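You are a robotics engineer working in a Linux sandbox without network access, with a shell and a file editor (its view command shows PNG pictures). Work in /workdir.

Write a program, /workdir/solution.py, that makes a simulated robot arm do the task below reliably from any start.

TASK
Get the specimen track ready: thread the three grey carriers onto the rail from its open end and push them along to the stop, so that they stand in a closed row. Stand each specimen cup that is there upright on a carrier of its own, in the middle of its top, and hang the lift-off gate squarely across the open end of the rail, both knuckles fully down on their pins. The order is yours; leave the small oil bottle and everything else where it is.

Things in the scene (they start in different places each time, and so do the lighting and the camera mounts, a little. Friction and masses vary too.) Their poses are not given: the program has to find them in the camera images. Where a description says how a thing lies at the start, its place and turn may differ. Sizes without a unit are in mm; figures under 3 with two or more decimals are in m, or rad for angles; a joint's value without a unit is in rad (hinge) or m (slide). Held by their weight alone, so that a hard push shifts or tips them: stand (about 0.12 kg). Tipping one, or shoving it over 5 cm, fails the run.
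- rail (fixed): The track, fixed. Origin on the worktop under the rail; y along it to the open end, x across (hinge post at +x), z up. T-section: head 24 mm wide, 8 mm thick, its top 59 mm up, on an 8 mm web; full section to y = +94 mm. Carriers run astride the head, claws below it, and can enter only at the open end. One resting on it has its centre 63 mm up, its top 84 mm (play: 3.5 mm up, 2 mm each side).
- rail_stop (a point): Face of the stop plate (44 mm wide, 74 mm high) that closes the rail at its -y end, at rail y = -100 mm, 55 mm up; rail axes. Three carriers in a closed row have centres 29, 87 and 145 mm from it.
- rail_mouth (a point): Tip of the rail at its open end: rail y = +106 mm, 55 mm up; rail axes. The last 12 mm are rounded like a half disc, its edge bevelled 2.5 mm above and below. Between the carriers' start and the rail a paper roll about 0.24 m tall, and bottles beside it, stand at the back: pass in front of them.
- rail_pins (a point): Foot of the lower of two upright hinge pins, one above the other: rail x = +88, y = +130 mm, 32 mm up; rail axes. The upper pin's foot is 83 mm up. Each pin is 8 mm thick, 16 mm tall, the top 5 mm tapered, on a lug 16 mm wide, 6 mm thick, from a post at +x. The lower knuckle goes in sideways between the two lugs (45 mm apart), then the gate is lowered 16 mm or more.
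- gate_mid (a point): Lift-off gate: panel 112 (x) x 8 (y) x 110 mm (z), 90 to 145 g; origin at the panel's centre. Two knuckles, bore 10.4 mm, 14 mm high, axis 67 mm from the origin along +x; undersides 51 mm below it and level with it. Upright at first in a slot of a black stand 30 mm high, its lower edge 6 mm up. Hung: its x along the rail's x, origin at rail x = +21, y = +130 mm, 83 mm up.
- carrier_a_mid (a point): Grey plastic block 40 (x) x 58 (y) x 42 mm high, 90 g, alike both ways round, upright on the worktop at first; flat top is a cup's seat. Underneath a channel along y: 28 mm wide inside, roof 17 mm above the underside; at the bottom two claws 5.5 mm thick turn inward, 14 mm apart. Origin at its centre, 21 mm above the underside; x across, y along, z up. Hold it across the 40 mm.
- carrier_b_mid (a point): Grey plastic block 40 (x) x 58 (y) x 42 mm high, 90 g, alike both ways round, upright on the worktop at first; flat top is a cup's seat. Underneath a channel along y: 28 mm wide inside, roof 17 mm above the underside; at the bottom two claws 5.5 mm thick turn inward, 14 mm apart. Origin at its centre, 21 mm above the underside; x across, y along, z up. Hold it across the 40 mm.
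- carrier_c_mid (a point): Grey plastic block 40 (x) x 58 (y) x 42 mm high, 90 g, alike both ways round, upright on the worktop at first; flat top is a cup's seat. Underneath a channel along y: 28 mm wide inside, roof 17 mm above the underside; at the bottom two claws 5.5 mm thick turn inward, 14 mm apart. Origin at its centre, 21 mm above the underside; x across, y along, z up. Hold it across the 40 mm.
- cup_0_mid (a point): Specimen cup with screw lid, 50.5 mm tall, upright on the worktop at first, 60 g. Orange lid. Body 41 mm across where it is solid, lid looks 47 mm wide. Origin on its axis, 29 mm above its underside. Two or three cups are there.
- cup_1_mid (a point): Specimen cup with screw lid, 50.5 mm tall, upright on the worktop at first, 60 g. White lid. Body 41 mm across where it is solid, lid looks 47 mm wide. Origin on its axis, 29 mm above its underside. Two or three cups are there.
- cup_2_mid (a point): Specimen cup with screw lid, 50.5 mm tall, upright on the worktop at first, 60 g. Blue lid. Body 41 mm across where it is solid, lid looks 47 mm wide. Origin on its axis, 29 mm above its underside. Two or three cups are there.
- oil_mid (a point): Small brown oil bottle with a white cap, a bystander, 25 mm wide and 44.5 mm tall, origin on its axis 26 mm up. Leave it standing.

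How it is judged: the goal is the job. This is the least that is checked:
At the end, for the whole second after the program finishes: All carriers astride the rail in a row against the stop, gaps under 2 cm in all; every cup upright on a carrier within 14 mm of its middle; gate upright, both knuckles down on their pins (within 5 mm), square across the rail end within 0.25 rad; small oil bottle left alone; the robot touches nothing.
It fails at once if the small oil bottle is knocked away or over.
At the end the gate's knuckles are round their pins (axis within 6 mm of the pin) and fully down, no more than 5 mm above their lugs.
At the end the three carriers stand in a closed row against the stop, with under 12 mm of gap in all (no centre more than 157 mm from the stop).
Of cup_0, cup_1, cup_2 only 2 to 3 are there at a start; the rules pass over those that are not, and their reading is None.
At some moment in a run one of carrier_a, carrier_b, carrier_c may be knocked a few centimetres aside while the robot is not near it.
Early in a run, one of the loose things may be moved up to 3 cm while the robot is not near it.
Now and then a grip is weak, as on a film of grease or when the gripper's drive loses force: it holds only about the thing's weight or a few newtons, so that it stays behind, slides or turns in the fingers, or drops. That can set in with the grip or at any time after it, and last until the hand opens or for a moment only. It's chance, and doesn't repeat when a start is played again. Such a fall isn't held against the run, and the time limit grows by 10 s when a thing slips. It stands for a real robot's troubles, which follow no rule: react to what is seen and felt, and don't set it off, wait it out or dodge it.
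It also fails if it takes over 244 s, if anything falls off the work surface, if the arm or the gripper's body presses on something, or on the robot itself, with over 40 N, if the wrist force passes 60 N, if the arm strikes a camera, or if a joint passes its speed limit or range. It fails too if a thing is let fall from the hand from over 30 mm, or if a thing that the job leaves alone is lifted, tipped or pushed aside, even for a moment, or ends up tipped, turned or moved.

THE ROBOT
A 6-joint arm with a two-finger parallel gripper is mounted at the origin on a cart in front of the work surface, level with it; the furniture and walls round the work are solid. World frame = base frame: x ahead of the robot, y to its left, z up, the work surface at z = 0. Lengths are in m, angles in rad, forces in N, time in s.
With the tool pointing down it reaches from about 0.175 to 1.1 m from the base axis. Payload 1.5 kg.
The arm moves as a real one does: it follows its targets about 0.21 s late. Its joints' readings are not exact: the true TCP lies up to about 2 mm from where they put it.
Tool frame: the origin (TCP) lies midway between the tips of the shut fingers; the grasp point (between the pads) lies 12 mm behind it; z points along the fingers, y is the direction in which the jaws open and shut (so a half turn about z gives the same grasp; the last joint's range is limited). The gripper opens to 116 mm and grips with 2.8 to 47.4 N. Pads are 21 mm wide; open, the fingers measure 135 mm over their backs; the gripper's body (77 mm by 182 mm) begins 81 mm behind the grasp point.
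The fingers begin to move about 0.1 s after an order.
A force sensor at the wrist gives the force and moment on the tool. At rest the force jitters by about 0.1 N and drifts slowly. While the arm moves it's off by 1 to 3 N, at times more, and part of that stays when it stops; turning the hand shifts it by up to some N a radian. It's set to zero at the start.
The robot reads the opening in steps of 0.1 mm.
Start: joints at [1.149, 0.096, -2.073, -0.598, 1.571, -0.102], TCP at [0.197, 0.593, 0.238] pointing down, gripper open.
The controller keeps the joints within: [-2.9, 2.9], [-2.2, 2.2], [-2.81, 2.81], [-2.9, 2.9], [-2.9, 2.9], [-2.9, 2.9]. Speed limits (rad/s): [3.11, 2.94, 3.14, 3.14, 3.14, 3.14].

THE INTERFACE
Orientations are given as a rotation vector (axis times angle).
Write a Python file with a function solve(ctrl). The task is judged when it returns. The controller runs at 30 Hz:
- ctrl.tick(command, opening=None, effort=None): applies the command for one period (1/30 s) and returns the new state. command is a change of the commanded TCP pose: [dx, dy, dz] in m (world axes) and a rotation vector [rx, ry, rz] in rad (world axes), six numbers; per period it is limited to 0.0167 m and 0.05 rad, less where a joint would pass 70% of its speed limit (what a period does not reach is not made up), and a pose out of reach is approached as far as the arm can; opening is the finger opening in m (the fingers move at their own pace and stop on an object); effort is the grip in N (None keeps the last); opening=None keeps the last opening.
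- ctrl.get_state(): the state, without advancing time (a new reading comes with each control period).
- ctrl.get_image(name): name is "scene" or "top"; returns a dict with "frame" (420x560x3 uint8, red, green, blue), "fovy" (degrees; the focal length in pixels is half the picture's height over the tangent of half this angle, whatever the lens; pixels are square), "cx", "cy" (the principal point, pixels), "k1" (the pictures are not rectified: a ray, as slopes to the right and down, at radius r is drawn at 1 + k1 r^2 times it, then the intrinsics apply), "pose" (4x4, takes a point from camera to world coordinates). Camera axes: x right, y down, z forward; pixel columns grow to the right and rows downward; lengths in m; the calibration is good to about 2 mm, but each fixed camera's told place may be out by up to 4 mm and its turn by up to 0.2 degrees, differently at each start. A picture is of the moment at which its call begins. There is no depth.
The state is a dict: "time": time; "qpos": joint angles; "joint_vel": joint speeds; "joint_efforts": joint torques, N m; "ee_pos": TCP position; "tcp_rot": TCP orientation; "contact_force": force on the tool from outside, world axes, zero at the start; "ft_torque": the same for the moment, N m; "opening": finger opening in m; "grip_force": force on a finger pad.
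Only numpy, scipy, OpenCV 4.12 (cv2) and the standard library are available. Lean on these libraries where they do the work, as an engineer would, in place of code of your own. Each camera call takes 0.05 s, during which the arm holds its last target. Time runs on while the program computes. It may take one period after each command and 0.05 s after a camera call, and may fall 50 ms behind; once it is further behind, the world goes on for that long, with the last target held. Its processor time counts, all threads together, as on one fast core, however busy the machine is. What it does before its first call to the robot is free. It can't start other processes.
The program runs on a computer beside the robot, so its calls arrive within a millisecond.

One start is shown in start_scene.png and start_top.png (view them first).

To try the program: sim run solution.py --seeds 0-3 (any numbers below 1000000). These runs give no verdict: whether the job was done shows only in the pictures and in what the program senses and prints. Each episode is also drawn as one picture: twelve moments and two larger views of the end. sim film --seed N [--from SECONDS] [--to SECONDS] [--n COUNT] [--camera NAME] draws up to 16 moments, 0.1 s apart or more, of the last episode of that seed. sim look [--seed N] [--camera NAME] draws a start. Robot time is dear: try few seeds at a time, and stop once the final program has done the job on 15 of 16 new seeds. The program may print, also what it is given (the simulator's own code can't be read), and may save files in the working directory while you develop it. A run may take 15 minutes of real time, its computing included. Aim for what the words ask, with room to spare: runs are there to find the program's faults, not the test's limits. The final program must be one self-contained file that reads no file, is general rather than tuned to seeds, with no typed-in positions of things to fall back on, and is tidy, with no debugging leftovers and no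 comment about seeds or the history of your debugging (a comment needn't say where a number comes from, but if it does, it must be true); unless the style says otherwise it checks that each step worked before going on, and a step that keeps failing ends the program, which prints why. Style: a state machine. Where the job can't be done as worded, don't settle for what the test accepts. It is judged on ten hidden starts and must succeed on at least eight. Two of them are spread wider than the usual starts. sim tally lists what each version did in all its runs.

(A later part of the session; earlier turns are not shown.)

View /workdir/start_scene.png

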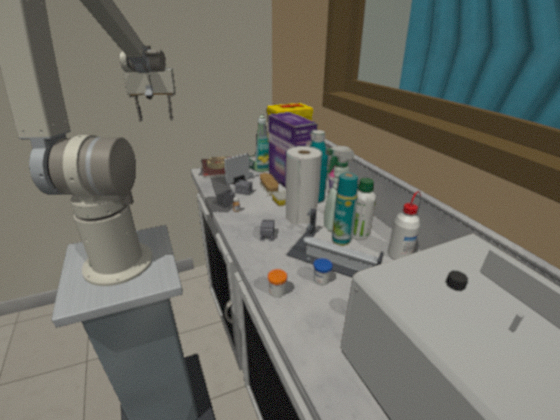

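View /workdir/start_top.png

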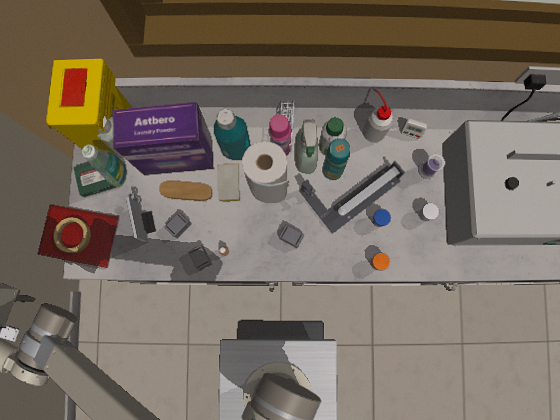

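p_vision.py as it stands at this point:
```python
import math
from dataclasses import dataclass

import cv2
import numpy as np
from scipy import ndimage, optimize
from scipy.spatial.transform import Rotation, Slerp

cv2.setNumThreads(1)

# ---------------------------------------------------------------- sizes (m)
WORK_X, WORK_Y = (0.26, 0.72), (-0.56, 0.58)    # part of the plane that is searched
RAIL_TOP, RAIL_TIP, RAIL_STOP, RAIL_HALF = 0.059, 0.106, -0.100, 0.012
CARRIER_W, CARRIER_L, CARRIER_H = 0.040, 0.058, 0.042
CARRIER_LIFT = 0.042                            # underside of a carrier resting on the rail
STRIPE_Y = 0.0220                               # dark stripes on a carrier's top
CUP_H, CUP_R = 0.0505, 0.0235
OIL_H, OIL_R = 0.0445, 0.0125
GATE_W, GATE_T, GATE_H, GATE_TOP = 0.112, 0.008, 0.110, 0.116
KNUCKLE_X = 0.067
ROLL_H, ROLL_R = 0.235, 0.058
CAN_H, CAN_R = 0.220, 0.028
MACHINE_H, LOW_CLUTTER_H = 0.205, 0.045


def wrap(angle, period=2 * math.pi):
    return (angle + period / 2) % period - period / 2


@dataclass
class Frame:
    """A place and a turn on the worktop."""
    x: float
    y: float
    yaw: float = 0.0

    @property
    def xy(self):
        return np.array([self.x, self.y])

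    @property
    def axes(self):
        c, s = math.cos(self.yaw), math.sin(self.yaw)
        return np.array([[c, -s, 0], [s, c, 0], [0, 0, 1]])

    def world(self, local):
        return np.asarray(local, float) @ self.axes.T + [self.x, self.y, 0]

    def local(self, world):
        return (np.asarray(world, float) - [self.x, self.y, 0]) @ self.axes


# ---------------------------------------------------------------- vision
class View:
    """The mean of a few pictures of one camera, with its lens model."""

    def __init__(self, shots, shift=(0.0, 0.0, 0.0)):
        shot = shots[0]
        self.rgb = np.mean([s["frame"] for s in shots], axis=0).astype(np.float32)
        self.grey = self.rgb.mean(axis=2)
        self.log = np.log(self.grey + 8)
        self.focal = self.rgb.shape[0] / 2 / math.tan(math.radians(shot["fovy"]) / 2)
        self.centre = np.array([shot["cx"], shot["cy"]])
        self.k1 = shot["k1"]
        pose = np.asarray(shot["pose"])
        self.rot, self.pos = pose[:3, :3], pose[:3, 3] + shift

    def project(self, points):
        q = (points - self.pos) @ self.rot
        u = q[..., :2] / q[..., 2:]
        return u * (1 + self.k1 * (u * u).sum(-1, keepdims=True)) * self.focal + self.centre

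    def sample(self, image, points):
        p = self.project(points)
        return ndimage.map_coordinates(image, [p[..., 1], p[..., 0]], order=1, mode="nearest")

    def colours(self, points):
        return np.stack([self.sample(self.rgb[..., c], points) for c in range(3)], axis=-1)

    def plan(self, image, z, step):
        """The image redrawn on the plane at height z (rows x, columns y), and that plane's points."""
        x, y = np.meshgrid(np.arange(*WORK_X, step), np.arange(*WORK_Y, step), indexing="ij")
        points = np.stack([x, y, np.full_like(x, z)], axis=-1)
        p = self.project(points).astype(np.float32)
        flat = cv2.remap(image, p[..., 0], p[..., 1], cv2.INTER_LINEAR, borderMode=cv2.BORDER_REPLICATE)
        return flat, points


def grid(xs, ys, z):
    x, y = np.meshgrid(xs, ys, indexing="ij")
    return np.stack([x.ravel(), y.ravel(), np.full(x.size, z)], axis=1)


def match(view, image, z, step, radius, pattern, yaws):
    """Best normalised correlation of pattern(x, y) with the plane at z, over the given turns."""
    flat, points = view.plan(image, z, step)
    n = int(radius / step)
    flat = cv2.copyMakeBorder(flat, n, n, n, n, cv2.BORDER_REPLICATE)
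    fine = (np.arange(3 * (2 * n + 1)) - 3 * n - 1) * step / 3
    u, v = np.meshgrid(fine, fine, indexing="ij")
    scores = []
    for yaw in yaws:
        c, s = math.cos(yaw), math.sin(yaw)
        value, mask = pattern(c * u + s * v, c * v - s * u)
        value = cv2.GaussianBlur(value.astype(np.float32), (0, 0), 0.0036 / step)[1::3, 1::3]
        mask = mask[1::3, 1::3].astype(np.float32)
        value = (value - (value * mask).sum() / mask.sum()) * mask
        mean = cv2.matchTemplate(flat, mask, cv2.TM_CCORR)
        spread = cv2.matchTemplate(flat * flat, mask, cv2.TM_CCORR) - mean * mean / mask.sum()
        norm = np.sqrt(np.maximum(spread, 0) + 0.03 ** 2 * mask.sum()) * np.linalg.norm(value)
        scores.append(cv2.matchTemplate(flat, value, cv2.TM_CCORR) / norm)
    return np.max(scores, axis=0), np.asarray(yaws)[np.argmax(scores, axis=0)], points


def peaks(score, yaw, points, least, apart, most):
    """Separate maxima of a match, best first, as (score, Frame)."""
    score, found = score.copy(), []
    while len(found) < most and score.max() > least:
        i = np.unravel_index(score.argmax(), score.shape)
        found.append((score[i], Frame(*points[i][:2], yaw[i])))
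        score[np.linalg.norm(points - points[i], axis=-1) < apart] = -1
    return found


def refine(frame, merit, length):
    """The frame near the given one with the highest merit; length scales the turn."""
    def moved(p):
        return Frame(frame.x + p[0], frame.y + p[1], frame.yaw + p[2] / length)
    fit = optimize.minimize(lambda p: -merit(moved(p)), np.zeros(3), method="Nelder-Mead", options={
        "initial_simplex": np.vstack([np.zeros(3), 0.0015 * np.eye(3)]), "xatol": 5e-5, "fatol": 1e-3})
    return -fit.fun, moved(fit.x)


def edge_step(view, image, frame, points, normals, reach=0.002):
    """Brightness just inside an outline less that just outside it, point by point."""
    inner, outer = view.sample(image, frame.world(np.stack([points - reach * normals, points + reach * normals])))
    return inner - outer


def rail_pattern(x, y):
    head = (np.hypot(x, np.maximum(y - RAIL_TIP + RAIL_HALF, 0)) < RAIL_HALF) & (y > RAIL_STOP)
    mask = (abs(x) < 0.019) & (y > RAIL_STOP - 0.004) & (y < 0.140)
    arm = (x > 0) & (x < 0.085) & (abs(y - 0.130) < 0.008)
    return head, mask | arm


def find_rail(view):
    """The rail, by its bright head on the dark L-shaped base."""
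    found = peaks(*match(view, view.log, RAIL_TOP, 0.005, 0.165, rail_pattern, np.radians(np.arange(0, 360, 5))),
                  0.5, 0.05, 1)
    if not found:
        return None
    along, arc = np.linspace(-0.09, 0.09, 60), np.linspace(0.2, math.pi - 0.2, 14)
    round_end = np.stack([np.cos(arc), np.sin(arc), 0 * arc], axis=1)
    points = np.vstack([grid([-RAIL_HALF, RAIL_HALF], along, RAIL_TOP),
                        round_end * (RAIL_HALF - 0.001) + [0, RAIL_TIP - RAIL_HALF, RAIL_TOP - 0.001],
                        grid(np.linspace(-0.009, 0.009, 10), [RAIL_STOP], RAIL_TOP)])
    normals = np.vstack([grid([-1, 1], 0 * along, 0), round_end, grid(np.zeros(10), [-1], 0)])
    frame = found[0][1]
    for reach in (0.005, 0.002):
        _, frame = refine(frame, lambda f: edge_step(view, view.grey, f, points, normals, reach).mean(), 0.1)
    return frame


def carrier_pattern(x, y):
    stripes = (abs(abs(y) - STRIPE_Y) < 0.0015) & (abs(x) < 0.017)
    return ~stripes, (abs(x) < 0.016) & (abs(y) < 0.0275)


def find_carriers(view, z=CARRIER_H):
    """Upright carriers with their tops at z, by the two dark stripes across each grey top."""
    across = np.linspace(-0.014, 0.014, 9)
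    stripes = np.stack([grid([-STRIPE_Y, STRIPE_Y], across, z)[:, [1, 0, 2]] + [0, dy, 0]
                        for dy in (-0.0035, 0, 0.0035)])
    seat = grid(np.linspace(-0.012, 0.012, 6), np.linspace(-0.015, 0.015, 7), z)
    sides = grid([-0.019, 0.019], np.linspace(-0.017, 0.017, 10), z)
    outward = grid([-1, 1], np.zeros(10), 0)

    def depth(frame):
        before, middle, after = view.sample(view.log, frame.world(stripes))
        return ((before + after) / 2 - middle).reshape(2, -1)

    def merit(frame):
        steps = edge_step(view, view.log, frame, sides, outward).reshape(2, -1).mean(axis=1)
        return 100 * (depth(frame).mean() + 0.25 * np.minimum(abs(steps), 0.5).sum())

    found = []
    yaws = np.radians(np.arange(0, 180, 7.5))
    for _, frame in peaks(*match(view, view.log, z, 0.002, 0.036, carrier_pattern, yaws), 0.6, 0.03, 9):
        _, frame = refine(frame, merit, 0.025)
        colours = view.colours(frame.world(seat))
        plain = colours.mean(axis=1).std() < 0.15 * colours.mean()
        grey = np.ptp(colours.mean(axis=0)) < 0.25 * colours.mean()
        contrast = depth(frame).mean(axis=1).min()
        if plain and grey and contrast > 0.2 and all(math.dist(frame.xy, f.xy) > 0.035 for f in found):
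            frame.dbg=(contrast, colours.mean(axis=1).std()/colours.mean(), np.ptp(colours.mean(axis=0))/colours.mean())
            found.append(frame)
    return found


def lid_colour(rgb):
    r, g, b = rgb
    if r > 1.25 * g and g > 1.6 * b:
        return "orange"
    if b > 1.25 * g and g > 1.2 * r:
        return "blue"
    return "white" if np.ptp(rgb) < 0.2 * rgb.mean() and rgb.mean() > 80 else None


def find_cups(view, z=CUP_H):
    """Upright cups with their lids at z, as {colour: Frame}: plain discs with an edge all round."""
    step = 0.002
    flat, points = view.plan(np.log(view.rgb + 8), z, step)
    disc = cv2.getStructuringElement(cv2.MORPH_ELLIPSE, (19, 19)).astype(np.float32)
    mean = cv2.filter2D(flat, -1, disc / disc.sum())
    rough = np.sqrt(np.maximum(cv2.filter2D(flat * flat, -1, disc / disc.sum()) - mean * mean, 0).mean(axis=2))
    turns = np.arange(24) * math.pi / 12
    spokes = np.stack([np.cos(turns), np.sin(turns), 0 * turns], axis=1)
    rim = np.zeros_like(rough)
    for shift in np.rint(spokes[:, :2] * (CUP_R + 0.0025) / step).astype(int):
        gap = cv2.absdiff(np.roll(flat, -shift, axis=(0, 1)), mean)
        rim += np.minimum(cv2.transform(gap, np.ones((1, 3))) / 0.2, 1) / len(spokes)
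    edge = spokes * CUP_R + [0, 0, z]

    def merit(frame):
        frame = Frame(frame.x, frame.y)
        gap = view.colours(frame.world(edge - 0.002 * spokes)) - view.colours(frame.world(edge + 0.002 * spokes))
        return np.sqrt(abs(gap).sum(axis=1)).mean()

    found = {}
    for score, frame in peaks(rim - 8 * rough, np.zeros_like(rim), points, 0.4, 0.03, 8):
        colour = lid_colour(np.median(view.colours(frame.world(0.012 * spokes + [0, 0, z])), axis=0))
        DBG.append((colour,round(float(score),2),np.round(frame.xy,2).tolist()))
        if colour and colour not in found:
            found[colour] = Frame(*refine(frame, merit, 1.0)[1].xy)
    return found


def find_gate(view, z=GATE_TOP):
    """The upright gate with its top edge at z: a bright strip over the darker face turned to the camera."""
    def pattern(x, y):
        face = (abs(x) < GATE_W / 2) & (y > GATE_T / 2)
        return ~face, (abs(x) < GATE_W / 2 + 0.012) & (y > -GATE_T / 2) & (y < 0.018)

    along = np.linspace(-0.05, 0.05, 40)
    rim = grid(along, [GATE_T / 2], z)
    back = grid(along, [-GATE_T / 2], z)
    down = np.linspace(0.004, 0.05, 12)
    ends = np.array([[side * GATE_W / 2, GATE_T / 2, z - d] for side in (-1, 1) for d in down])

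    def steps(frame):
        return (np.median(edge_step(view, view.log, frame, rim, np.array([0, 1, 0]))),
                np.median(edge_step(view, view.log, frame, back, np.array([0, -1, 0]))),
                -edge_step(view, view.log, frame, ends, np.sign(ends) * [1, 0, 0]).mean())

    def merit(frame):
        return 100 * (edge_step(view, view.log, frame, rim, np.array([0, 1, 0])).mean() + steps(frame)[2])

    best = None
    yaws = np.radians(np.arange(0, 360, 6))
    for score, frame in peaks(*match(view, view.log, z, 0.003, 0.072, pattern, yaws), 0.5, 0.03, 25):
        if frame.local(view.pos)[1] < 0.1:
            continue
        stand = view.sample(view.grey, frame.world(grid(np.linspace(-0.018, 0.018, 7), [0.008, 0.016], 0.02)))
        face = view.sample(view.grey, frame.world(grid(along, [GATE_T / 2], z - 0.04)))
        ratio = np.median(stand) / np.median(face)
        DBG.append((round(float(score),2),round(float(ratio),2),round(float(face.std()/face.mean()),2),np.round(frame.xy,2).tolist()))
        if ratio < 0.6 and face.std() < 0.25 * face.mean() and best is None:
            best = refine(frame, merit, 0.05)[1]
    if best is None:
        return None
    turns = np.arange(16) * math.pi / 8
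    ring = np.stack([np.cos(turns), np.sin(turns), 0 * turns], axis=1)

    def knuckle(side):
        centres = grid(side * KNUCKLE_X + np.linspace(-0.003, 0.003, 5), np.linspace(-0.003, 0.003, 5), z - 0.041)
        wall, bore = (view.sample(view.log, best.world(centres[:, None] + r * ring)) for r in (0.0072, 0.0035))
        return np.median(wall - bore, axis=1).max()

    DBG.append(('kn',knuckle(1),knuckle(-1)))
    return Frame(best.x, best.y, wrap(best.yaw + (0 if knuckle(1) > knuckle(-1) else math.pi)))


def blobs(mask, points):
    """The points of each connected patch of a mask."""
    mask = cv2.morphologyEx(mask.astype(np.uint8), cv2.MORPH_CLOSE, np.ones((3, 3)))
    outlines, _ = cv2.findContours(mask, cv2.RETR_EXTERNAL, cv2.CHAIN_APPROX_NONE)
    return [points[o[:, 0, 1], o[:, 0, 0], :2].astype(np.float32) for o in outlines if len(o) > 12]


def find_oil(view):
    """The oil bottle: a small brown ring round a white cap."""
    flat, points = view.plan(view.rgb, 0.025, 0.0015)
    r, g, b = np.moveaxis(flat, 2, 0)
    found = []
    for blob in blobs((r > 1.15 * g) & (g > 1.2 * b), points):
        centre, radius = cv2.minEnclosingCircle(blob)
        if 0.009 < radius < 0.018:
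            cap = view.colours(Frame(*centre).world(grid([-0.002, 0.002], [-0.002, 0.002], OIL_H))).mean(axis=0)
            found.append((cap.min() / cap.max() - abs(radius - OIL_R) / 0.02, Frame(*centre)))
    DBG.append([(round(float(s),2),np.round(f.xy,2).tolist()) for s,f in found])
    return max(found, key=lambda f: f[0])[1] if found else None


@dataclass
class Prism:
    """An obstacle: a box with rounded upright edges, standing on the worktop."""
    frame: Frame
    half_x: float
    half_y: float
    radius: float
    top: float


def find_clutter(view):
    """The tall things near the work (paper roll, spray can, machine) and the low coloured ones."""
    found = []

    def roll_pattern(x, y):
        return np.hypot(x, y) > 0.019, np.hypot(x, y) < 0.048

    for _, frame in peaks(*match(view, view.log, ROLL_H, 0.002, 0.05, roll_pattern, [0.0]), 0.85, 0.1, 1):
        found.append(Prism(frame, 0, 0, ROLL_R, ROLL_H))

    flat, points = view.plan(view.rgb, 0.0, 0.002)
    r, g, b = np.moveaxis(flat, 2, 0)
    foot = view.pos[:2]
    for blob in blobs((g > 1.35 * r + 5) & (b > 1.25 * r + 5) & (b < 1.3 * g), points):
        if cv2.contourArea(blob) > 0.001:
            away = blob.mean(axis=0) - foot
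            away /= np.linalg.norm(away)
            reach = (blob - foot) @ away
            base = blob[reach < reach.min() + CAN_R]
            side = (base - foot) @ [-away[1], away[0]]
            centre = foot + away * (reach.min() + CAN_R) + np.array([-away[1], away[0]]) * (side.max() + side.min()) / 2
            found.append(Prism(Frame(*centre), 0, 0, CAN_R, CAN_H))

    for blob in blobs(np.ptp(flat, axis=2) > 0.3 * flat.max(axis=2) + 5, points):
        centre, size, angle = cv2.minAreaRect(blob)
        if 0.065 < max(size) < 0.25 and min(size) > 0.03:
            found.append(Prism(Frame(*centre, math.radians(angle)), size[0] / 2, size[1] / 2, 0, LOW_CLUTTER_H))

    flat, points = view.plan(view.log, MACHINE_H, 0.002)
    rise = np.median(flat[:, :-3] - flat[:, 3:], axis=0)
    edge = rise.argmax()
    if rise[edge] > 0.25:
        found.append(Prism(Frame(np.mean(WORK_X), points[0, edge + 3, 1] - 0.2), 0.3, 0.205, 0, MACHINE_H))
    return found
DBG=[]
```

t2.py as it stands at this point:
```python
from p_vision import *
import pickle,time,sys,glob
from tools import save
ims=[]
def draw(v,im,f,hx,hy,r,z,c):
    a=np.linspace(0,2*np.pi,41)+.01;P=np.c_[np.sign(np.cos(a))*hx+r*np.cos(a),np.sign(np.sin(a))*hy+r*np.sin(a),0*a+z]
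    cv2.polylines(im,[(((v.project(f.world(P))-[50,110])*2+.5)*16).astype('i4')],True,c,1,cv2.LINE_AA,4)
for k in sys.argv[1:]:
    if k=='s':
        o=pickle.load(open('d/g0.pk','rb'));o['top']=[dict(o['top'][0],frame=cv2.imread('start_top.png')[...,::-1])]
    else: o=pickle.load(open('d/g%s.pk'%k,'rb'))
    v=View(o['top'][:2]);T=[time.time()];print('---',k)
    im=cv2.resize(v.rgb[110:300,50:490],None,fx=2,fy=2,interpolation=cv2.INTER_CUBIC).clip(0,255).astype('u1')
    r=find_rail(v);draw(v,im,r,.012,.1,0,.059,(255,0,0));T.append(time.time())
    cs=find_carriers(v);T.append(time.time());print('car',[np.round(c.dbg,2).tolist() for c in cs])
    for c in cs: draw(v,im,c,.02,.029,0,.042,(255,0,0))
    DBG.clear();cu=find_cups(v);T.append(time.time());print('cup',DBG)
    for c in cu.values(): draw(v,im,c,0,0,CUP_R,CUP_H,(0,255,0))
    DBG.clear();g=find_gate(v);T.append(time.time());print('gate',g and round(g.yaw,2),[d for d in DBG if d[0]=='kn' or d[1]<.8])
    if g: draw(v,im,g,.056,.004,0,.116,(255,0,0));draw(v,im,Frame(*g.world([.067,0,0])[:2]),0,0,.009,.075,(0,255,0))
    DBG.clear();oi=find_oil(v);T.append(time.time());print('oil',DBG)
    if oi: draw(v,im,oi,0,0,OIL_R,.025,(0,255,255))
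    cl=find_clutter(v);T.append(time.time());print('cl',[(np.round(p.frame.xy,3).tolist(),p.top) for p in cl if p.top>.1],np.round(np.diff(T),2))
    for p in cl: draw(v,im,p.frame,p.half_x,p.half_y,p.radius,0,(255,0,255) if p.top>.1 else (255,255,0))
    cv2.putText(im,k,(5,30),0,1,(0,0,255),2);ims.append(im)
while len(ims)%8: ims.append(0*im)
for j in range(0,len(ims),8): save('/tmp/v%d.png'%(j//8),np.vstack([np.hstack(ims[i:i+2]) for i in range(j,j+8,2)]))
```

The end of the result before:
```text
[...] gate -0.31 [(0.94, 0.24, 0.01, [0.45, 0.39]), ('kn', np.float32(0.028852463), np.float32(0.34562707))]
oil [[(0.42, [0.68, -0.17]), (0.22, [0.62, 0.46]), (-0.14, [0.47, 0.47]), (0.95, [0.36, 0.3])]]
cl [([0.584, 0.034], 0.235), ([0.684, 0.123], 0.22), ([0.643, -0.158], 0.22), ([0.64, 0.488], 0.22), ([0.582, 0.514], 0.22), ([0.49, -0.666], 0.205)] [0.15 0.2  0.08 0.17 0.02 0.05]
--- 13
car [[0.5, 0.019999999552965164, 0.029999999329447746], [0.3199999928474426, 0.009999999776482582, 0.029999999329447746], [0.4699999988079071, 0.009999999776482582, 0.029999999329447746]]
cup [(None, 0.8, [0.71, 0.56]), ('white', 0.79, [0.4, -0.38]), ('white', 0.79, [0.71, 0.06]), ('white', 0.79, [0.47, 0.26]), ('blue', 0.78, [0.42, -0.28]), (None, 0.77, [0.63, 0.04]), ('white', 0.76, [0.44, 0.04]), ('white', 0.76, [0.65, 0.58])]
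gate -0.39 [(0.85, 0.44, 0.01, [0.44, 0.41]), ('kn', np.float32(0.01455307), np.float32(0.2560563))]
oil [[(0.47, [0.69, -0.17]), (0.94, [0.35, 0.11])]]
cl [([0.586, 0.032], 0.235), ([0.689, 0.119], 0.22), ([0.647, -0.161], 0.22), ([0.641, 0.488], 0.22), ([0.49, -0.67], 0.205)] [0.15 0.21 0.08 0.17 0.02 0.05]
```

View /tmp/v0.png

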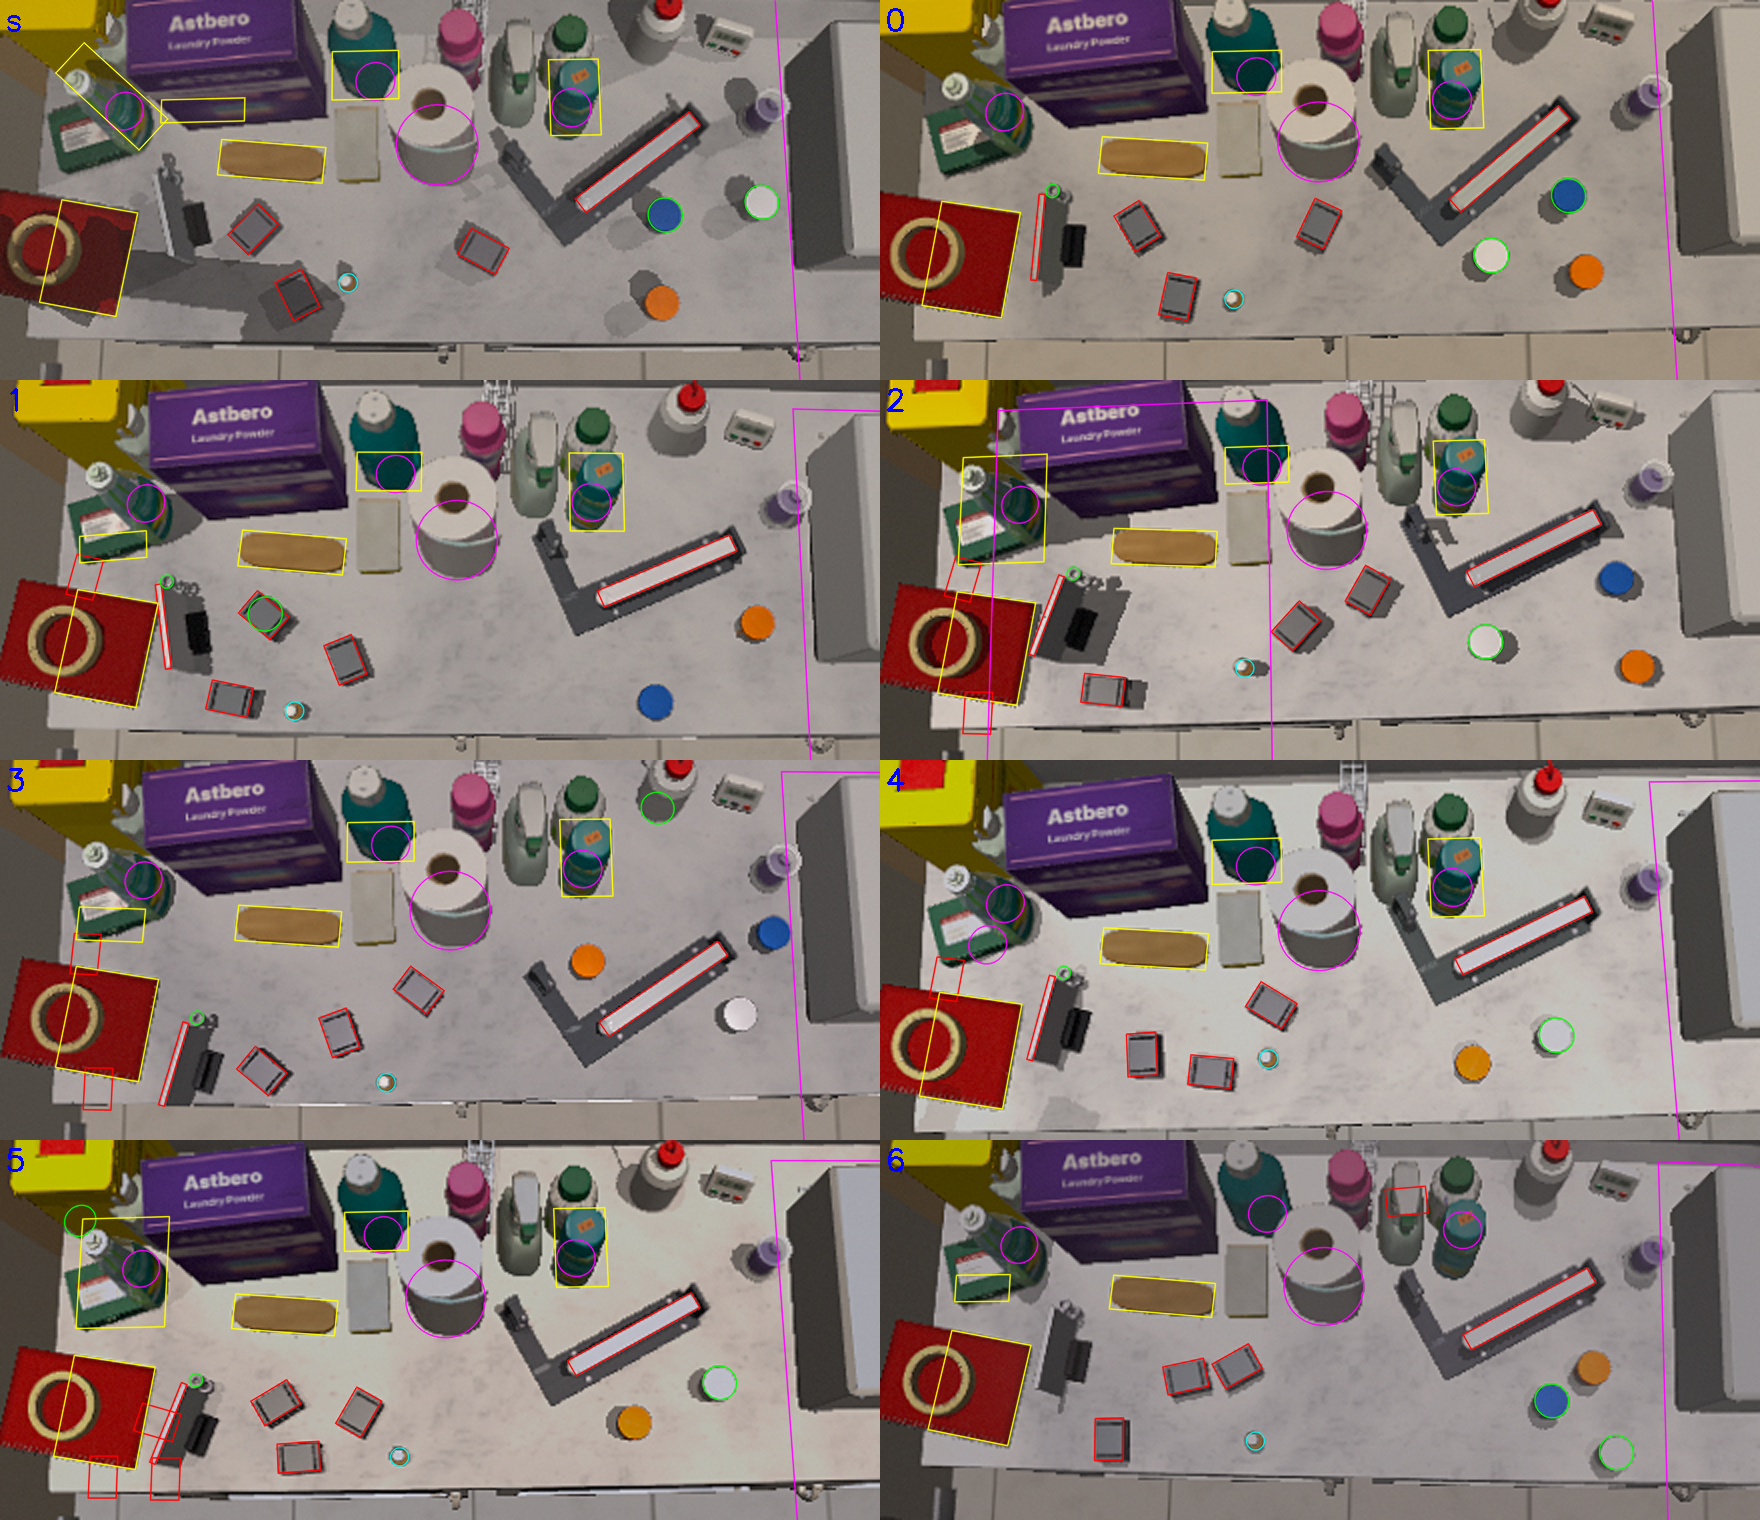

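```bash
cd /workdir; python3 - <<'E'
s=open('p_vision.py').read()
def rep(a,b):
    global s
    assert a in s,a
    s=s.replace(a,b)
def between(a,b,new):
    global s
    i=s.index(a);j=s.index(b,i);s=s[:i]+new+s[j:]
between('class View:','    def project','''class View:
    """The mean of a few pictures of one camera, with its lens model; the worktop is scaled to grey 160."""

    def __init__(self, shots, shift=(0.0, 0.0, 0.0)):
        shot = shots[0]
        rgb = np.mean([s["frame"] for s in shots], axis=0).astype(np.float32)
        self.focal = rgb.shape[0] / 2 / math.tan(math.radians(shot["fovy"]) / 2)
        self.centre = np.array([shot["cx"], shot["cy"]])
        self.k1 = shot["k1"]
        pose = np.asarray(shot["pose"])
        self.rot, self.pos = pose[:3, :3], pose[:3, 3] + shift
        flat = self.plan(rgb, 0.0, 0.006)[0].reshape(-1, 3)
        haze = np.percentile(flat.min(axis=1), 0.5)
        low, high = np.percentile(flat.sum(axis=1), [60, 85])
        worktop = np.median(flat[(flat.sum(axis=1) >= low) & (flat.sum(axis=1) <= high)], axis=0)
        self.rgb = (np.maximum(rgb - haze, 0) * 160 / (worktop - haze)).astype(np.float32)
        self.grey = self.rgb.mean(axis=2)
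        self.log = np.log(self.grey + 8)

''')
rep('''        before, middle, after = view.sample(view.log, frame.world(stripes))
        return ((before + after) / 2 - middle).reshape(2, -1)''','''        before, middle, after = view.sample(view.log, frame.world(stripes))
        return np.reshape([before - middle, after - middle], (4, -1))''')
rep("contrast > 0.2","contrast > 0.17")
rep("< 0.15 * colours.mean()","< 0.2 * colours.mean()")
between('def lid_colour','def find_gate','''def lid_colours(rgb):
    r, g, b = np.moveaxis(rgb, -1, 0)
    return {"orange": (r > 1.2 * g) & (g > 1.9 * b) & (r > 70),
            "blue": (b > 1.3 * g) & (g > 1.3 * r) & (b > 50),
            "white": (np.ptp(rgb, axis=-1) < 0.2 * g) & (g > 90)}


def find_cups(view, z=CUP_H):
    """Upright cups with their lids at z, as {colour: Frame}: discs of a lid's colour with an edge all round."""
    step = 0.002
    flat, points = view.plan(view.rgb, z, step)
    turns = np.arange(32) * math.pi / 16
    spokes = np.stack([np.cos(turns), np.sin(turns), 0 * turns], axis=1)
    radii = CUP_R + np.array([-0.013, -0.008, -0.003, 0.002])
    rings = radii[:, None, None] * spokes + [0, 0, z]

    def rim(frame):
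        """How much the colour jumps at the lid's edge, beyond how it varies within, spoke by spoke."""
        jumps = abs(np.diff(view.colours(Frame(frame.x, frame.y).world(rings)), axis=0)).mean(axis=2)
        return jumps[2] - jumps[:2].max(axis=0)

    def merit(frame):
        return np.arcsinh(rim(frame) / 4).mean()

    log = np.log(flat.mean(axis=2) + 8)
    outline = np.zeros_like(log)
    for spoke in spokes[::2, :2]:
        core, inner, outer = (np.roll(log, -np.rint(spoke * r / step).astype(int), axis=(0, 1)) for r in radii[1:])
        outline += np.clip(abs(outer - inner) - abs(inner - core), -0.1, 0.1) / 1.6
    disc = cv2.getStructuringElement(cv2.MORPH_ELLIPSE, (19, 19)).astype(np.float32)
    found = {}
    for colour, mask in lid_colours(flat).items():
        filled = cv2.filter2D(mask.astype(np.float32), -1, disc / disc.sum())
        score = np.where(filled > 0.93, outline + 1, 0)
        fits = [refine(frame, merit, 1.0) for _, frame in peaks(score, 0 * score, points, 1.1, 0.03, 4)]
        DBG.append((colour,[(round(float(m),2),np.round(f.xy,2).tolist(),int(view.sample(view.grey,f.world([[0,0,z]]))[0])) for m,f in fits]))
        if fits and max(m for m, _ in fits) > 1.0:
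            found[colour] = Frame(*max(fits, key=lambda fit: fit[0])[1].xy)
    return found


''')
rep("return np.median(wall - bore, axis=1).max()","return np.percentile(wall - bore, 30, axis=1).max()")
between("    flat, points = view.plan(view.rgb, 0.0, 0.002)","    for blob in blobs(np.ptp",'''    flat, points = view.plan(view.rgb, CAN_H, 0.002)
    r, g, b = np.moveaxis(flat, 2, 0)
    for blob in blobs((g > 1.25 * r + 5) & (b > 1.25 * r + 5) & (b < 1.25 * g) & (g < 1.25 * b), points):
        if cv2.contourArea(blob) > 0.001:
            reach = np.linalg.norm(blob - view.pos[:2], axis=1)
            cap = blob[reach > reach.max() - 1.7 * CAN_R]
            found.append(Prism(Frame(*cv2.minEnclosingCircle(cap)[0]), 0, 0, CAN_R, CAN_H))

    flat, points = view.plan(view.rgb, 0.0, 0.002)
''')
rep("def find_clutter(view):","def find_clutter(view, rail):")
rep("    edge = rise.argmax()","    rise[points[0, 3:, 1] > rail.y - 0.1] = 0\n    edge = rise.argmax()")
rep("0.3 * flat.max(axis=2) + 5","0.3 * flat.max(axis=2) + 10")
open('p_vision.py','w').write(s)
E
sed -i 's/find_clutter(v)/find_clutter(v,r)/; s/np.round(c.dbg,2).tolist()/[round(float(x),2) for x in c.dbg]/; s/d\[1\]<.8/d[0]>.75/' t2.py; python3 t2.py s $(seq 0 13) | grep -v ^oil
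```

```text
--- s
car [[0.43, 0.01, 0.07], [0.44, 0.02, 0.07], [0.49, 0.02, 0.06]]
cup [('orange', [(3.56, [0.35, -0.26], 105)]), ('blue', [(3.24, [0.46, -0.27], 84)]), ('white', [(3.6, [0.48, -0.41], 208), (1.86, [0.61, -0.07], 98), (1.82, [0.45, 0.43], 127), (1.57, [0.32, -0.21], 135)])]
gate None [(0.87, 0.96, 0.03, [0.56, 0.24]), (0.85, 1.02, 0.03, [0.45, -0.5]), (0.85, 1.02, 0.03, [0.65, -0.5]), (0.8, 1.02, 0.02, [0.62, -0.5]), (0.79, 1.02, 0.03, [0.48, -0.5])]
cl [([0.578, 0.038], 0.235), ([0.664, 0.122], 0.22), ([0.581, 0.409], 0.22), ([0.607, -0.141], 0.22), ([0.49, -0.656], 0.205)] [0.17 0.22 0.09 0.16 0.02 0.06]
--- 0
car [[0.64, 0.01, 0.11], [0.8, 0.01, 0.11], [0.52, 0.01, 0.1]]
cup [('orange', [(3.6, [0.39, -0.33], 105)]), ('blue', [(3.21, [0.49, -0.31], 90)]), ('white', [(3.55, [0.41, -0.2], 211), (2.09, [0.46, 0.28], 105), (1.9, [0.37, 0.22], 107), (0.55, [0.7, -0.09], 172)])]
gate -0.07 [(0.9, 0.22, 0.01, [0.44, 0.4]), (0.86, 0.95, 0.03, [0.57, 0.26]), (0.81, 1.0, 0.01, [0.64, -0.51]), (0.81, 1.0, 0.01, [0.52, -0.51]), (0.81, 1.0, 0.01, [0.58, -0.51]), (0.8, 1.0, 0.01, [0.61, -0.51]), (0.8, 1.0, 0.4, [0.71, -0.51]), (0.8, 1.01, 0.01, [0.67, -0.51]), (0.8, 1.0, 0.01, [0.49, -0.51]), (0.79, 1.0, 0.03, [0.46, -0.51]), ('kn', np.float32(0.03507042), np.float32(0.21721411))]
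cl [([0.582, 0.036], 0.235), ([0.67, 0.123], 0.22), ([0.58, 0.409], 0.22), ([0.616, -0.144], 0.22), ([0.49, -0.664], 0.205)] [0.15 0.22 0.09 0.16 0.02 0.06]
--- 1
car [[0.68, 0.01, 0.08], [0.66, 0.01, 0.08], [0.57, 0.01, 0.07]]
cup [('orange', [(3.51, [0.46, -0.38], 99)]), ('blue', [(3.32, [0.36, -0.24], 86)]), ('white', [(2.01, [0.36, 0.34], 111), (2.18, [0.48, 0.29], 107), (1.79, [0.55, 0.01], 92), (1.76, [0.63, -0.08], 94)])]
gate 0.18 [(0.89, 0.12, 0.01, [0.44, 0.41]), (0.84, 0.96, 0.03, [0.58, 0.26]), (0.79, 1.0, 0.01, [0.5, -0.51]), (0.78, 1.0, 0.01, [0.54, -0.51]), (0.78, 1.0, 0.0, [0.58, -0.51]), (0.78, 1.0, 0.23, [0.71, -0.52]), (0.77, 1.0, 0.01, [0.62, -0.51]), ('kn', np.float32(0.02014041), np.float32(0.23224616))]
cl [([0.588, 0.032], 0.235), ([0.677, 0.119], 0.22), ([0.622, -0.148], 0.22), ([0.588, 0.411], 0.22), ([0.49, -0.67], 0.205)] [0.15 0.21 0.1  0.17 0.02 0.05]
--- 2
car [[0.45, 0.01, 0.03], [0.47, 0.02, 0.03], [0.42, 0.02, 0.03]]
cup [('orange', [(3.42, [0.37, -0.39], 91)]), ('blue', [(3.02, [0.5, -0.37], 78)]), ('white', [(3.26, [0.41, -0.18], 183), (2.31, [0.34, 0.57], 179), (0.89, [0.28, -0.23], 140), (2.09, [0.36, 0.35], 116)])]
gate -0.35 [(0.93, 0.16, 0.01, [0.46, 0.4]), (0.84, 1.05, 0.47, [0.49, 0.47]), (0.84, 1.25, 0.09, [0.51, -0.22]), (0.8, 1.26, 0.04, [0.52, -0.25]), (0.8, 1.0, 0.25, [0.71, -0.51]), (0.79, 1.44, 0.08, [0.54, -0.29]), (0.79, 1.0, 0.01, [0.52, -0.51]), (0.79, 1.13, 0.22, [0.67, 0.38]), (0.79, 1.0, 0.01, [0.68, -0.51]), ('kn', np.float32(0.025357008), np.float32(0.3027494))]
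cl [([0.588, 0.032], 0.235), ([0.676, 0.12], 0.22), ([0.624, -0.148], 0.22), ([0.589, 0.413], 0.22), ([0.49, -0.668], 0.205)] [0.15 0.21 0.1  0.18 0.02 0.05]
--- 3
car [[0.6, 0.01, 0.05], [0.76, 0.02, 0.05], [0.94, 0.02, 0.05]]
cup [('orange', [(3.64, [0.5, -0.16], 110)]), ('blue', [(3.21, [0.54, -0.42], 88)]), ('white', [(3.63, [0.42, -0.37], 211), (1.07, [0.35, 0.29], 134), (1.62, [0.65, 0.56], 153), (1.28, [0.41, 0.18], 136)])]
gate -0.27 [(0.89, 0.45, 0.02, [0.36, 0.39]), (0.86, 0.96, 0.05, [0.57, 0.23]), (0.81, 1.0, 0.01, [0.64, -0.52]), (0.81, 1.0, 0.01, [0.52, -0.52]), (0.81, 1.0, 0.01, [0.6, -0.52]), (0.81, 1.0, 0.01, [0.56, -0.52]), (0.8, 1.0, 0.01, [0.67, -0.52]), (0.8, 0.98, 0.37, [0.71, -0.52]), (0.8, 1.0, 0.01, [0.49, -0.52]), (0.8, 0.99, 0.03, [0.46, -0.52]), ('kn', np.float32(0.006291628), np.float32(0.2780006))]
cl [([0.584, 0.03], 0.235), ([0.673, 0.117], 0.22), ([0.62, -0.152], 0.22), ([0.584, 0.408], 0.22), ([0.49, -0.672], 0.205)] [0.15 0.21 0.09 0.17 0.02 0.05]
--- 4
car [[0.56, 0.01, 0.08], [0.72, 0.02, 0.08], [0.42, 0.01, 0.08]]
cup [('orange', [(3.4, [0.38, -0.17], 95)]), ('blue', []), ('white', [(2.45, [0.41, -0.28], 168), (2.08, [0.47, 0.1], 110), (2.12, [0.38, 0.18], 111), (1.01, [0.7, -0.09], 144)])]
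gate -0.25 [(0.92, 0.26, 0.02, [0.45, 0.39]), (0.88, 0.96, 0.03, [0.57, 0.24]), (0.81, 1.0, 0.01, [0.66, -0.51]), (0.81, 0.99, 0.03, [0.46, -0.51]), (0.81, 1.0, 0.01, [0.49, -0.51]), (0.81, 1.0, 0.01, [0.52, -0.51]), (0.81, 1.0, 0.01, [0.58, -0.51]), (0.8, 1.0, 0.01, [0.61, -0.51]), ('kn', np.float32(0.0060858727), np.float32(0.21417522))]
cl [([0.58, 0.032], 0.235), ([0.668, 0.118], 0.22), ([0.614, -0.148], 0.22), ([0.58, 0.405], 0.22), ([0.49, -0.666], 0.205)] [0.15 0.2  0.08 0.17 0.02 0.05]
--- 5
car [[0.6, 0.02, 0.03], [0.54, 0.02, 0.03], [0.42, 0.01, 0.03]]
cup [('orange', [(3.4, [0.39, -0.23], 96)]), ('blue', []), ('white', [(2.73, [0.44, -0.35], 172), (1.93, [0.35, 0.24], 114), (1.34, [0.41, 0.15], 117), (1.46, [0.28, 0.22], 130)])]
gate -0.36 [(0.92, 0.34, 0.02, [0.4, 0.4]), (0.85, 0.99, 0.51, [0.49, 0.47]), (0.85, 0.95, 0.02, [0.57, 0.25]), (0.81, 0.99, 0.01, [0.53, -0.51]), (0.81, 1.0, 0.01, [0.5, -0.51]), (0.81, 1.0, 0.02, [0.56, -0.51]), (0.8, 1.0, 0.01, [0.59, -0.51]), (0.8, 0.97, 0.25, [0.67, 0.38]), (0.8, 1.0, 0.01, [0.63, -0.51]), (0.79, 0.99, 0.08, [0.46, -0.51]), ('kn', np.float32(-0.003150463), np.float32(0.24127722))]
cl [([0.584, 0.032], 0.235), ([0.67, 0.117], 0.22), ([0.619, -0.149], 0.22), ([0.583, 0.409], 0.22), ([0.49, -0.668], 0.205)] [0.15 0.21 0.08 0.17 0.02 0.05]
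--- 6
car [[0.42, 0.02, 0.1], [0.4, 0.01, 0.09], [0.35, 0.01, 0.09], [0.24, 0.15, 0.02]]
cup [('orange', [(3.23, [0.47, -0.35], 105)]), ('blue', [(3.25, [0.42, -0.29], 96)]), ('white', [(2.42, [0.35, -0.38], 170), (1.61, [0.72, 0.49], 92), (1.44, [0.59, 0.4], 160), (2.08, [0.59, 0.19], 168)])]
gate -0.13 [(0.91, 0.54, 0.02, [0.47, 0.4]), (0.87, 0.98, 0.14, [0.57, 0.23]), (0.83, 1.01, 0.11, [0.56, 0.16]), (0.81, 1.01, 0.02, [0.61, -0.51]), (0.81, 1.0, 0.49, [0.72, -0.51]), (0.81, 1.02, 0.03, [0.69, -0.51]), (0.81, 1.01, 0.01, [0.53, -0.51]), (0.8, 0.96, 0.01, [0.57, 0.26]), (0.8, 1.02, 0.02, [0.66, -0.51]), ('kn', np.float32(0.020200491), np.float32(0.21583796))]
cl [([0.586, 0.032], 0.235), ([0.674, 0.117], 0.22), ([0.622, -0.15], 0.22), ([0.582, 0.404], 0.22), ([0.49, -0.67], 0.205)] [0.15 0.21 0.1  0.16 0.02 0.05]
--- 7
car [[0.73, 0.01, 0.07], [0.86, 0.01, 0.07], [0.66, 0.01, 0.08]]
cup [('orange', [(3.51, [0.42, -0.43], 96)]), ('blue', [(3.31, [0.37, -0.26], 90)]), ('white', [(3.14, [0.41, -0.35], 185), (2.07, [0.48, 0.1], 108), (2.16, [0.41, 0.17], 107), (2.12, [0.46, -0.03], 110)])]
gate 0.26 [(0.91, 0.41, 0.02, [0.4, 0.32]), (0.85, 0.95, 0.03, [0.57, 0.25]), (0.81, 0.99, 0.53, [0.72, -0.51]), (0.81, 1.0, 0.01, [0.6, -0.51]), (0.81, 1.0, 0.01, [0.5, -0.51]), (0.81, 1.0, 0.02, [0.68, -0.51]), (0.81, 1.0, 0.01, [0.63, -0.51]), (0.8, 1.0, 0.01, [0.55, -0.51]), (0.79, 0.98, 0.03, [0.46, -0.51]), (0.79, 0.99, 0.25, [0.67, 0.38]), ('kn', np.float32(0.0017828941), np.float32(0.10253525))]
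cl [([0.586, 0.032], 0.235), ([0.674, 0.12], 0.22), ([0.622, -0.148], 0.22), ([0.585, 0.413], 0.22), ([0.49, -0.668], 0.205)] [0.15 0.21 0.09 0.17 0.02 0.05]
--- 8
car [[0.6, 0.02, 0.06], [0.82, 0.02, 0.06], [0.6, 0.02, 0.06]]
cup [('orange', [(3.41, [0.4, -0.22], 92)]), ('blue', [(3.32, [0.45, -0.42], 87)]), ('white', [(0.86, [0.28, -0.26], 130), (1.53, [0.45, 0.23], 126), (1.49, [0.28, 0.22], 133), (1.17, [0.28, -0.23], 132)])]
gate -0.11 [(0.96, 0.25, 0.01, [0.45, 0.38]), (0.86, 0.95, 0.02, [0.57, 0.25]), (0.84, 1.28, 0.67, [0.48, 0.47]), (0.81, 0.99, 0.01, [0.55, -0.51]), (0.8, 0.99, 0.01, [0.52, -0.51]), (0.8, 1.0, 0.01, [0.58, -0.51]), (0.8, 1.13, 0.23, [0.67, 0.38]), (0.8, 1.0, 0.01, [0.61, -0.51]), ('kn', np.float32(0.0024039745), np.float32(0.25963402))]
cl [([0.584, 0.03], 0.235), ([0.671, 0.119], 0.22), ([0.618, -0.151], 0.22), ([0.582, 0.408], 0.22), ([0.49, -0.67], 0.205)] [0.15 0.22 0.09 0.16 0.02 0.06]
--- 9
car [[0.52, 0.01, 0.02], [0.53, 0.01, 0.02], [0.51, 0.01, 0.02]]
cup [('orange', [(3.42, [0.49, -0.43], 97)]), ('blue', [(3.28, [0.37, -0.27], 91)]), ('white', [(3.0, [0.4, -0.4], 183), (1.56, [0.45, 0.15], 131), (1.5, [0.42, 0.28], 126), (1.33, [0.48, 0.04], 133)])]
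gate 0.33 [(0.9, 0.4, 0.01, [0.42, 0.4]), (0.85, 0.95, 0.02, [0.58, 0.25]), (0.83, 1.14, 0.71, [0.49, 0.47]), (0.81, 0.99, 0.01, [0.56, -0.51]), (0.81, 1.0, 0.01, [0.52, -0.51]), (0.81, 1.0, 0.01, [0.59, -0.51]), (0.8, 1.0, 0.01, [0.64, -0.51]), (0.8, 1.03, 0.24, [0.67, 0.39]), ('kn', np.float32(-0.0044739246), np.float32(0.28016996))]
cl [([0.59, 0.032], 0.235), ([0.678, 0.119], 0.22), ([0.624, -0.147], 0.22), ([0.588, 0.409], 0.22), ([0.49, -0.668], 0.205)] [0.15 0.22 0.1  0.17 0.02 0.06]
--- 10
car [[0.6, 0.02, 0.06], [0.52, 0.02, 0.06], [0.38, 0.02, 0.06]]
cup [('orange', []), ('blue', [(3.29, [0.39, -0.32], 94)]), ('white', [(3.51, [0.4, -0.42], 222), (1.12, [0.65, 0.56], 154), (1.66, [0.48, -0.02], 116), (1.94, [0.46, 0.27], 109)])]
gate 0.27 [(0.87, 0.96, 0.08, [0.57, 0.23]), (0.85, 0.37, 0.08, [0.44, 0.38]), (0.8, 0.97, 0.02, [0.57, 0.26]), (0.8, 1.0, 0.34, [0.7, -0.51]), (0.8, 0.99, 0.01, [0.55, -0.51]), (0.8, 1.0, 0.01, [0.67, -0.51]), (0.8, 1.0, 0.01, [0.61, -0.51]), (0.79, 1.0, 0.01, [0.58, -0.51]), (0.79, 1.0, 0.01, [0.52, -0.51]), (0.79, 1.09, 0.03, [0.54, -0.25]), (0.79, 1.0, 0.01, [0.49, -0.51]), ('kn', np.float32(0.0014498234), np.float32(0.111783266))]
cl [([0.584, 0.032], 0.235), ([0.673, 0.12], 0.22), ([0.619, -0.147], 0.22), ([0.583, 0.408], 0.22), ([0.49, -0.666], 0.205)] [0.15 0.21 0.08 0.17 0.02 0.05]
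--- 11
car [[0.48, 0.01, 0.13], [0.44, 0.01, 0.13], [0.42, 0.01, 0.13], [0.44, 0.08, 0.01]]
cup [('orange', [(3.54, [0.4, -0.37], 100)]), ('blue', []), ('white', [(3.27, [0.38, -0.3], 203), (2.87, [0.34, -0.32], 107), (0.73, [0.7, -0.08], 179), (2.79, [0.36, -0.39], 102)])]
gate -0.29 [(0.95, 0.19, 0.01, [0.39, 0.35]), (0.85, 1.07, 0.52, [0.48, 0.46]), (0.81, 1.0, 0.01, [0.54, -0.51]), (0.81, 1.0, 0.01, [0.5, -0.51]), (0.81, 1.0, 0.01, [0.58, -0.51]), (0.81, 1.0, 0.01, [0.62, -0.51]), (0.8, 1.0, 0.01, [0.66, -0.51]), (0.79, 1.0, 0.01, [0.7, -0.51]), (0.78, 1.1, 0.22, [0.66, 0.38]), ('kn', np.float32(0.004943371), np.float32(0.4522028))]
cl [([0.578, 0.03], 0.235), ([0.665, 0.118], 0.22), ([0.615, -0.148], 0.22), ([0.579, 0.411], 0.22), ([0.49, -0.67], 0.205)] [0.15 0.21 0.09 0.17 0.02 0.05]
--- 12
car [[0.81, 0.02, 0.08], [0.52, 0.01, 0.07], [0.6, 0.01, 0.08], [0.21, 0.02, 0.01]]
cup [('orange', [(3.48, [0.47, -0.33], 102)]), ('blue', [(3.35, [0.37, -0.34], 94)]), ('white', [(3.35, [0.48, -0.42], 190), (0.81, [0.28, -0.27], 143), (1.67, [0.38, 0.23], 105), (1.16, [0.28, 0.21], 145)])]
gate -0.32 [(0.94, 0.24, 0.01, [0.45, 0.39]), (0.88, 1.06, 0.54, [0.49, 0.47]), (0.87, 0.96, 0.02, [0.57, 0.24]), (0.81, 1.0, 0.5, [0.71, -0.51]), (0.8, 1.0, 0.02, [0.68, -0.51]), (0.8, 1.0, 0.01, [0.65, -0.51]), (0.79, 1.0, 0.01, [0.51, -0.51]), (0.78, 1.04, 0.06, [0.52, -0.23]), ('kn', np.float32(0.019030333), np.float32(0.26157355))]
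cl [([0.584, 0.034], 0.235), ([0.672, 0.119], 0.22), ([0.619, -0.146], 0.22), ([0.584, 0.41], 0.22), ([0.49, -0.666], 0.205)] [0.15 0.21 0.12 0.17 0.02 0.06]
--- 13
car [[0.7, 0.02, 0.06], [0.44, 0.02, 0.06], [0.67, 0.02, 0.06]]
cup [('orange', [(3.64, [0.45, -0.21], 115), (0.9, [0.56, 0.23], 95)]), ('blue', [(3.3, [0.42, -0.28], 93)]), ('white', [(3.73, [0.39, -0.38], 226), (1.31, [0.44, 0.04], 121), (1.91, [0.47, 0.26], 109), (2.0, [0.66, 0.56], 150)])]
gate -0.39 [(0.87, 0.96, 0.02, [0.57, 0.24]), (0.86, 0.22, 0.01, [0.44, 0.41]), (0.8, 0.99, 0.35, [0.72, -0.51]), (0.8, 0.99, 0.01, [0.61, -0.51]), (0.8, 1.0, 0.01, [0.68, -0.51]), (0.8, 1.0, 0.01, [0.64, -0.51]), (0.8, 1.0, 0.01, [0.55, -0.51]), (0.79, 1.0, 0.01, [0.52, -0.51]), (0.78, 0.99, 0.05, [0.46, -0.51]), (0.78, 1.03, 0.1, [0.53, -0.21]), ('kn', np.float32(0.008575439), np.float32(0.23582745))]
cl [([0.586, 0.032], 0.235), ([0.675, 0.118], 0.22), ([0.621, -0.148], 0.22), ([0.587, 0.412], 0.22), ([0.49, -0.67], 0.205)] [0.16 0.22 0.1  0.17 0.02 0.05]
```

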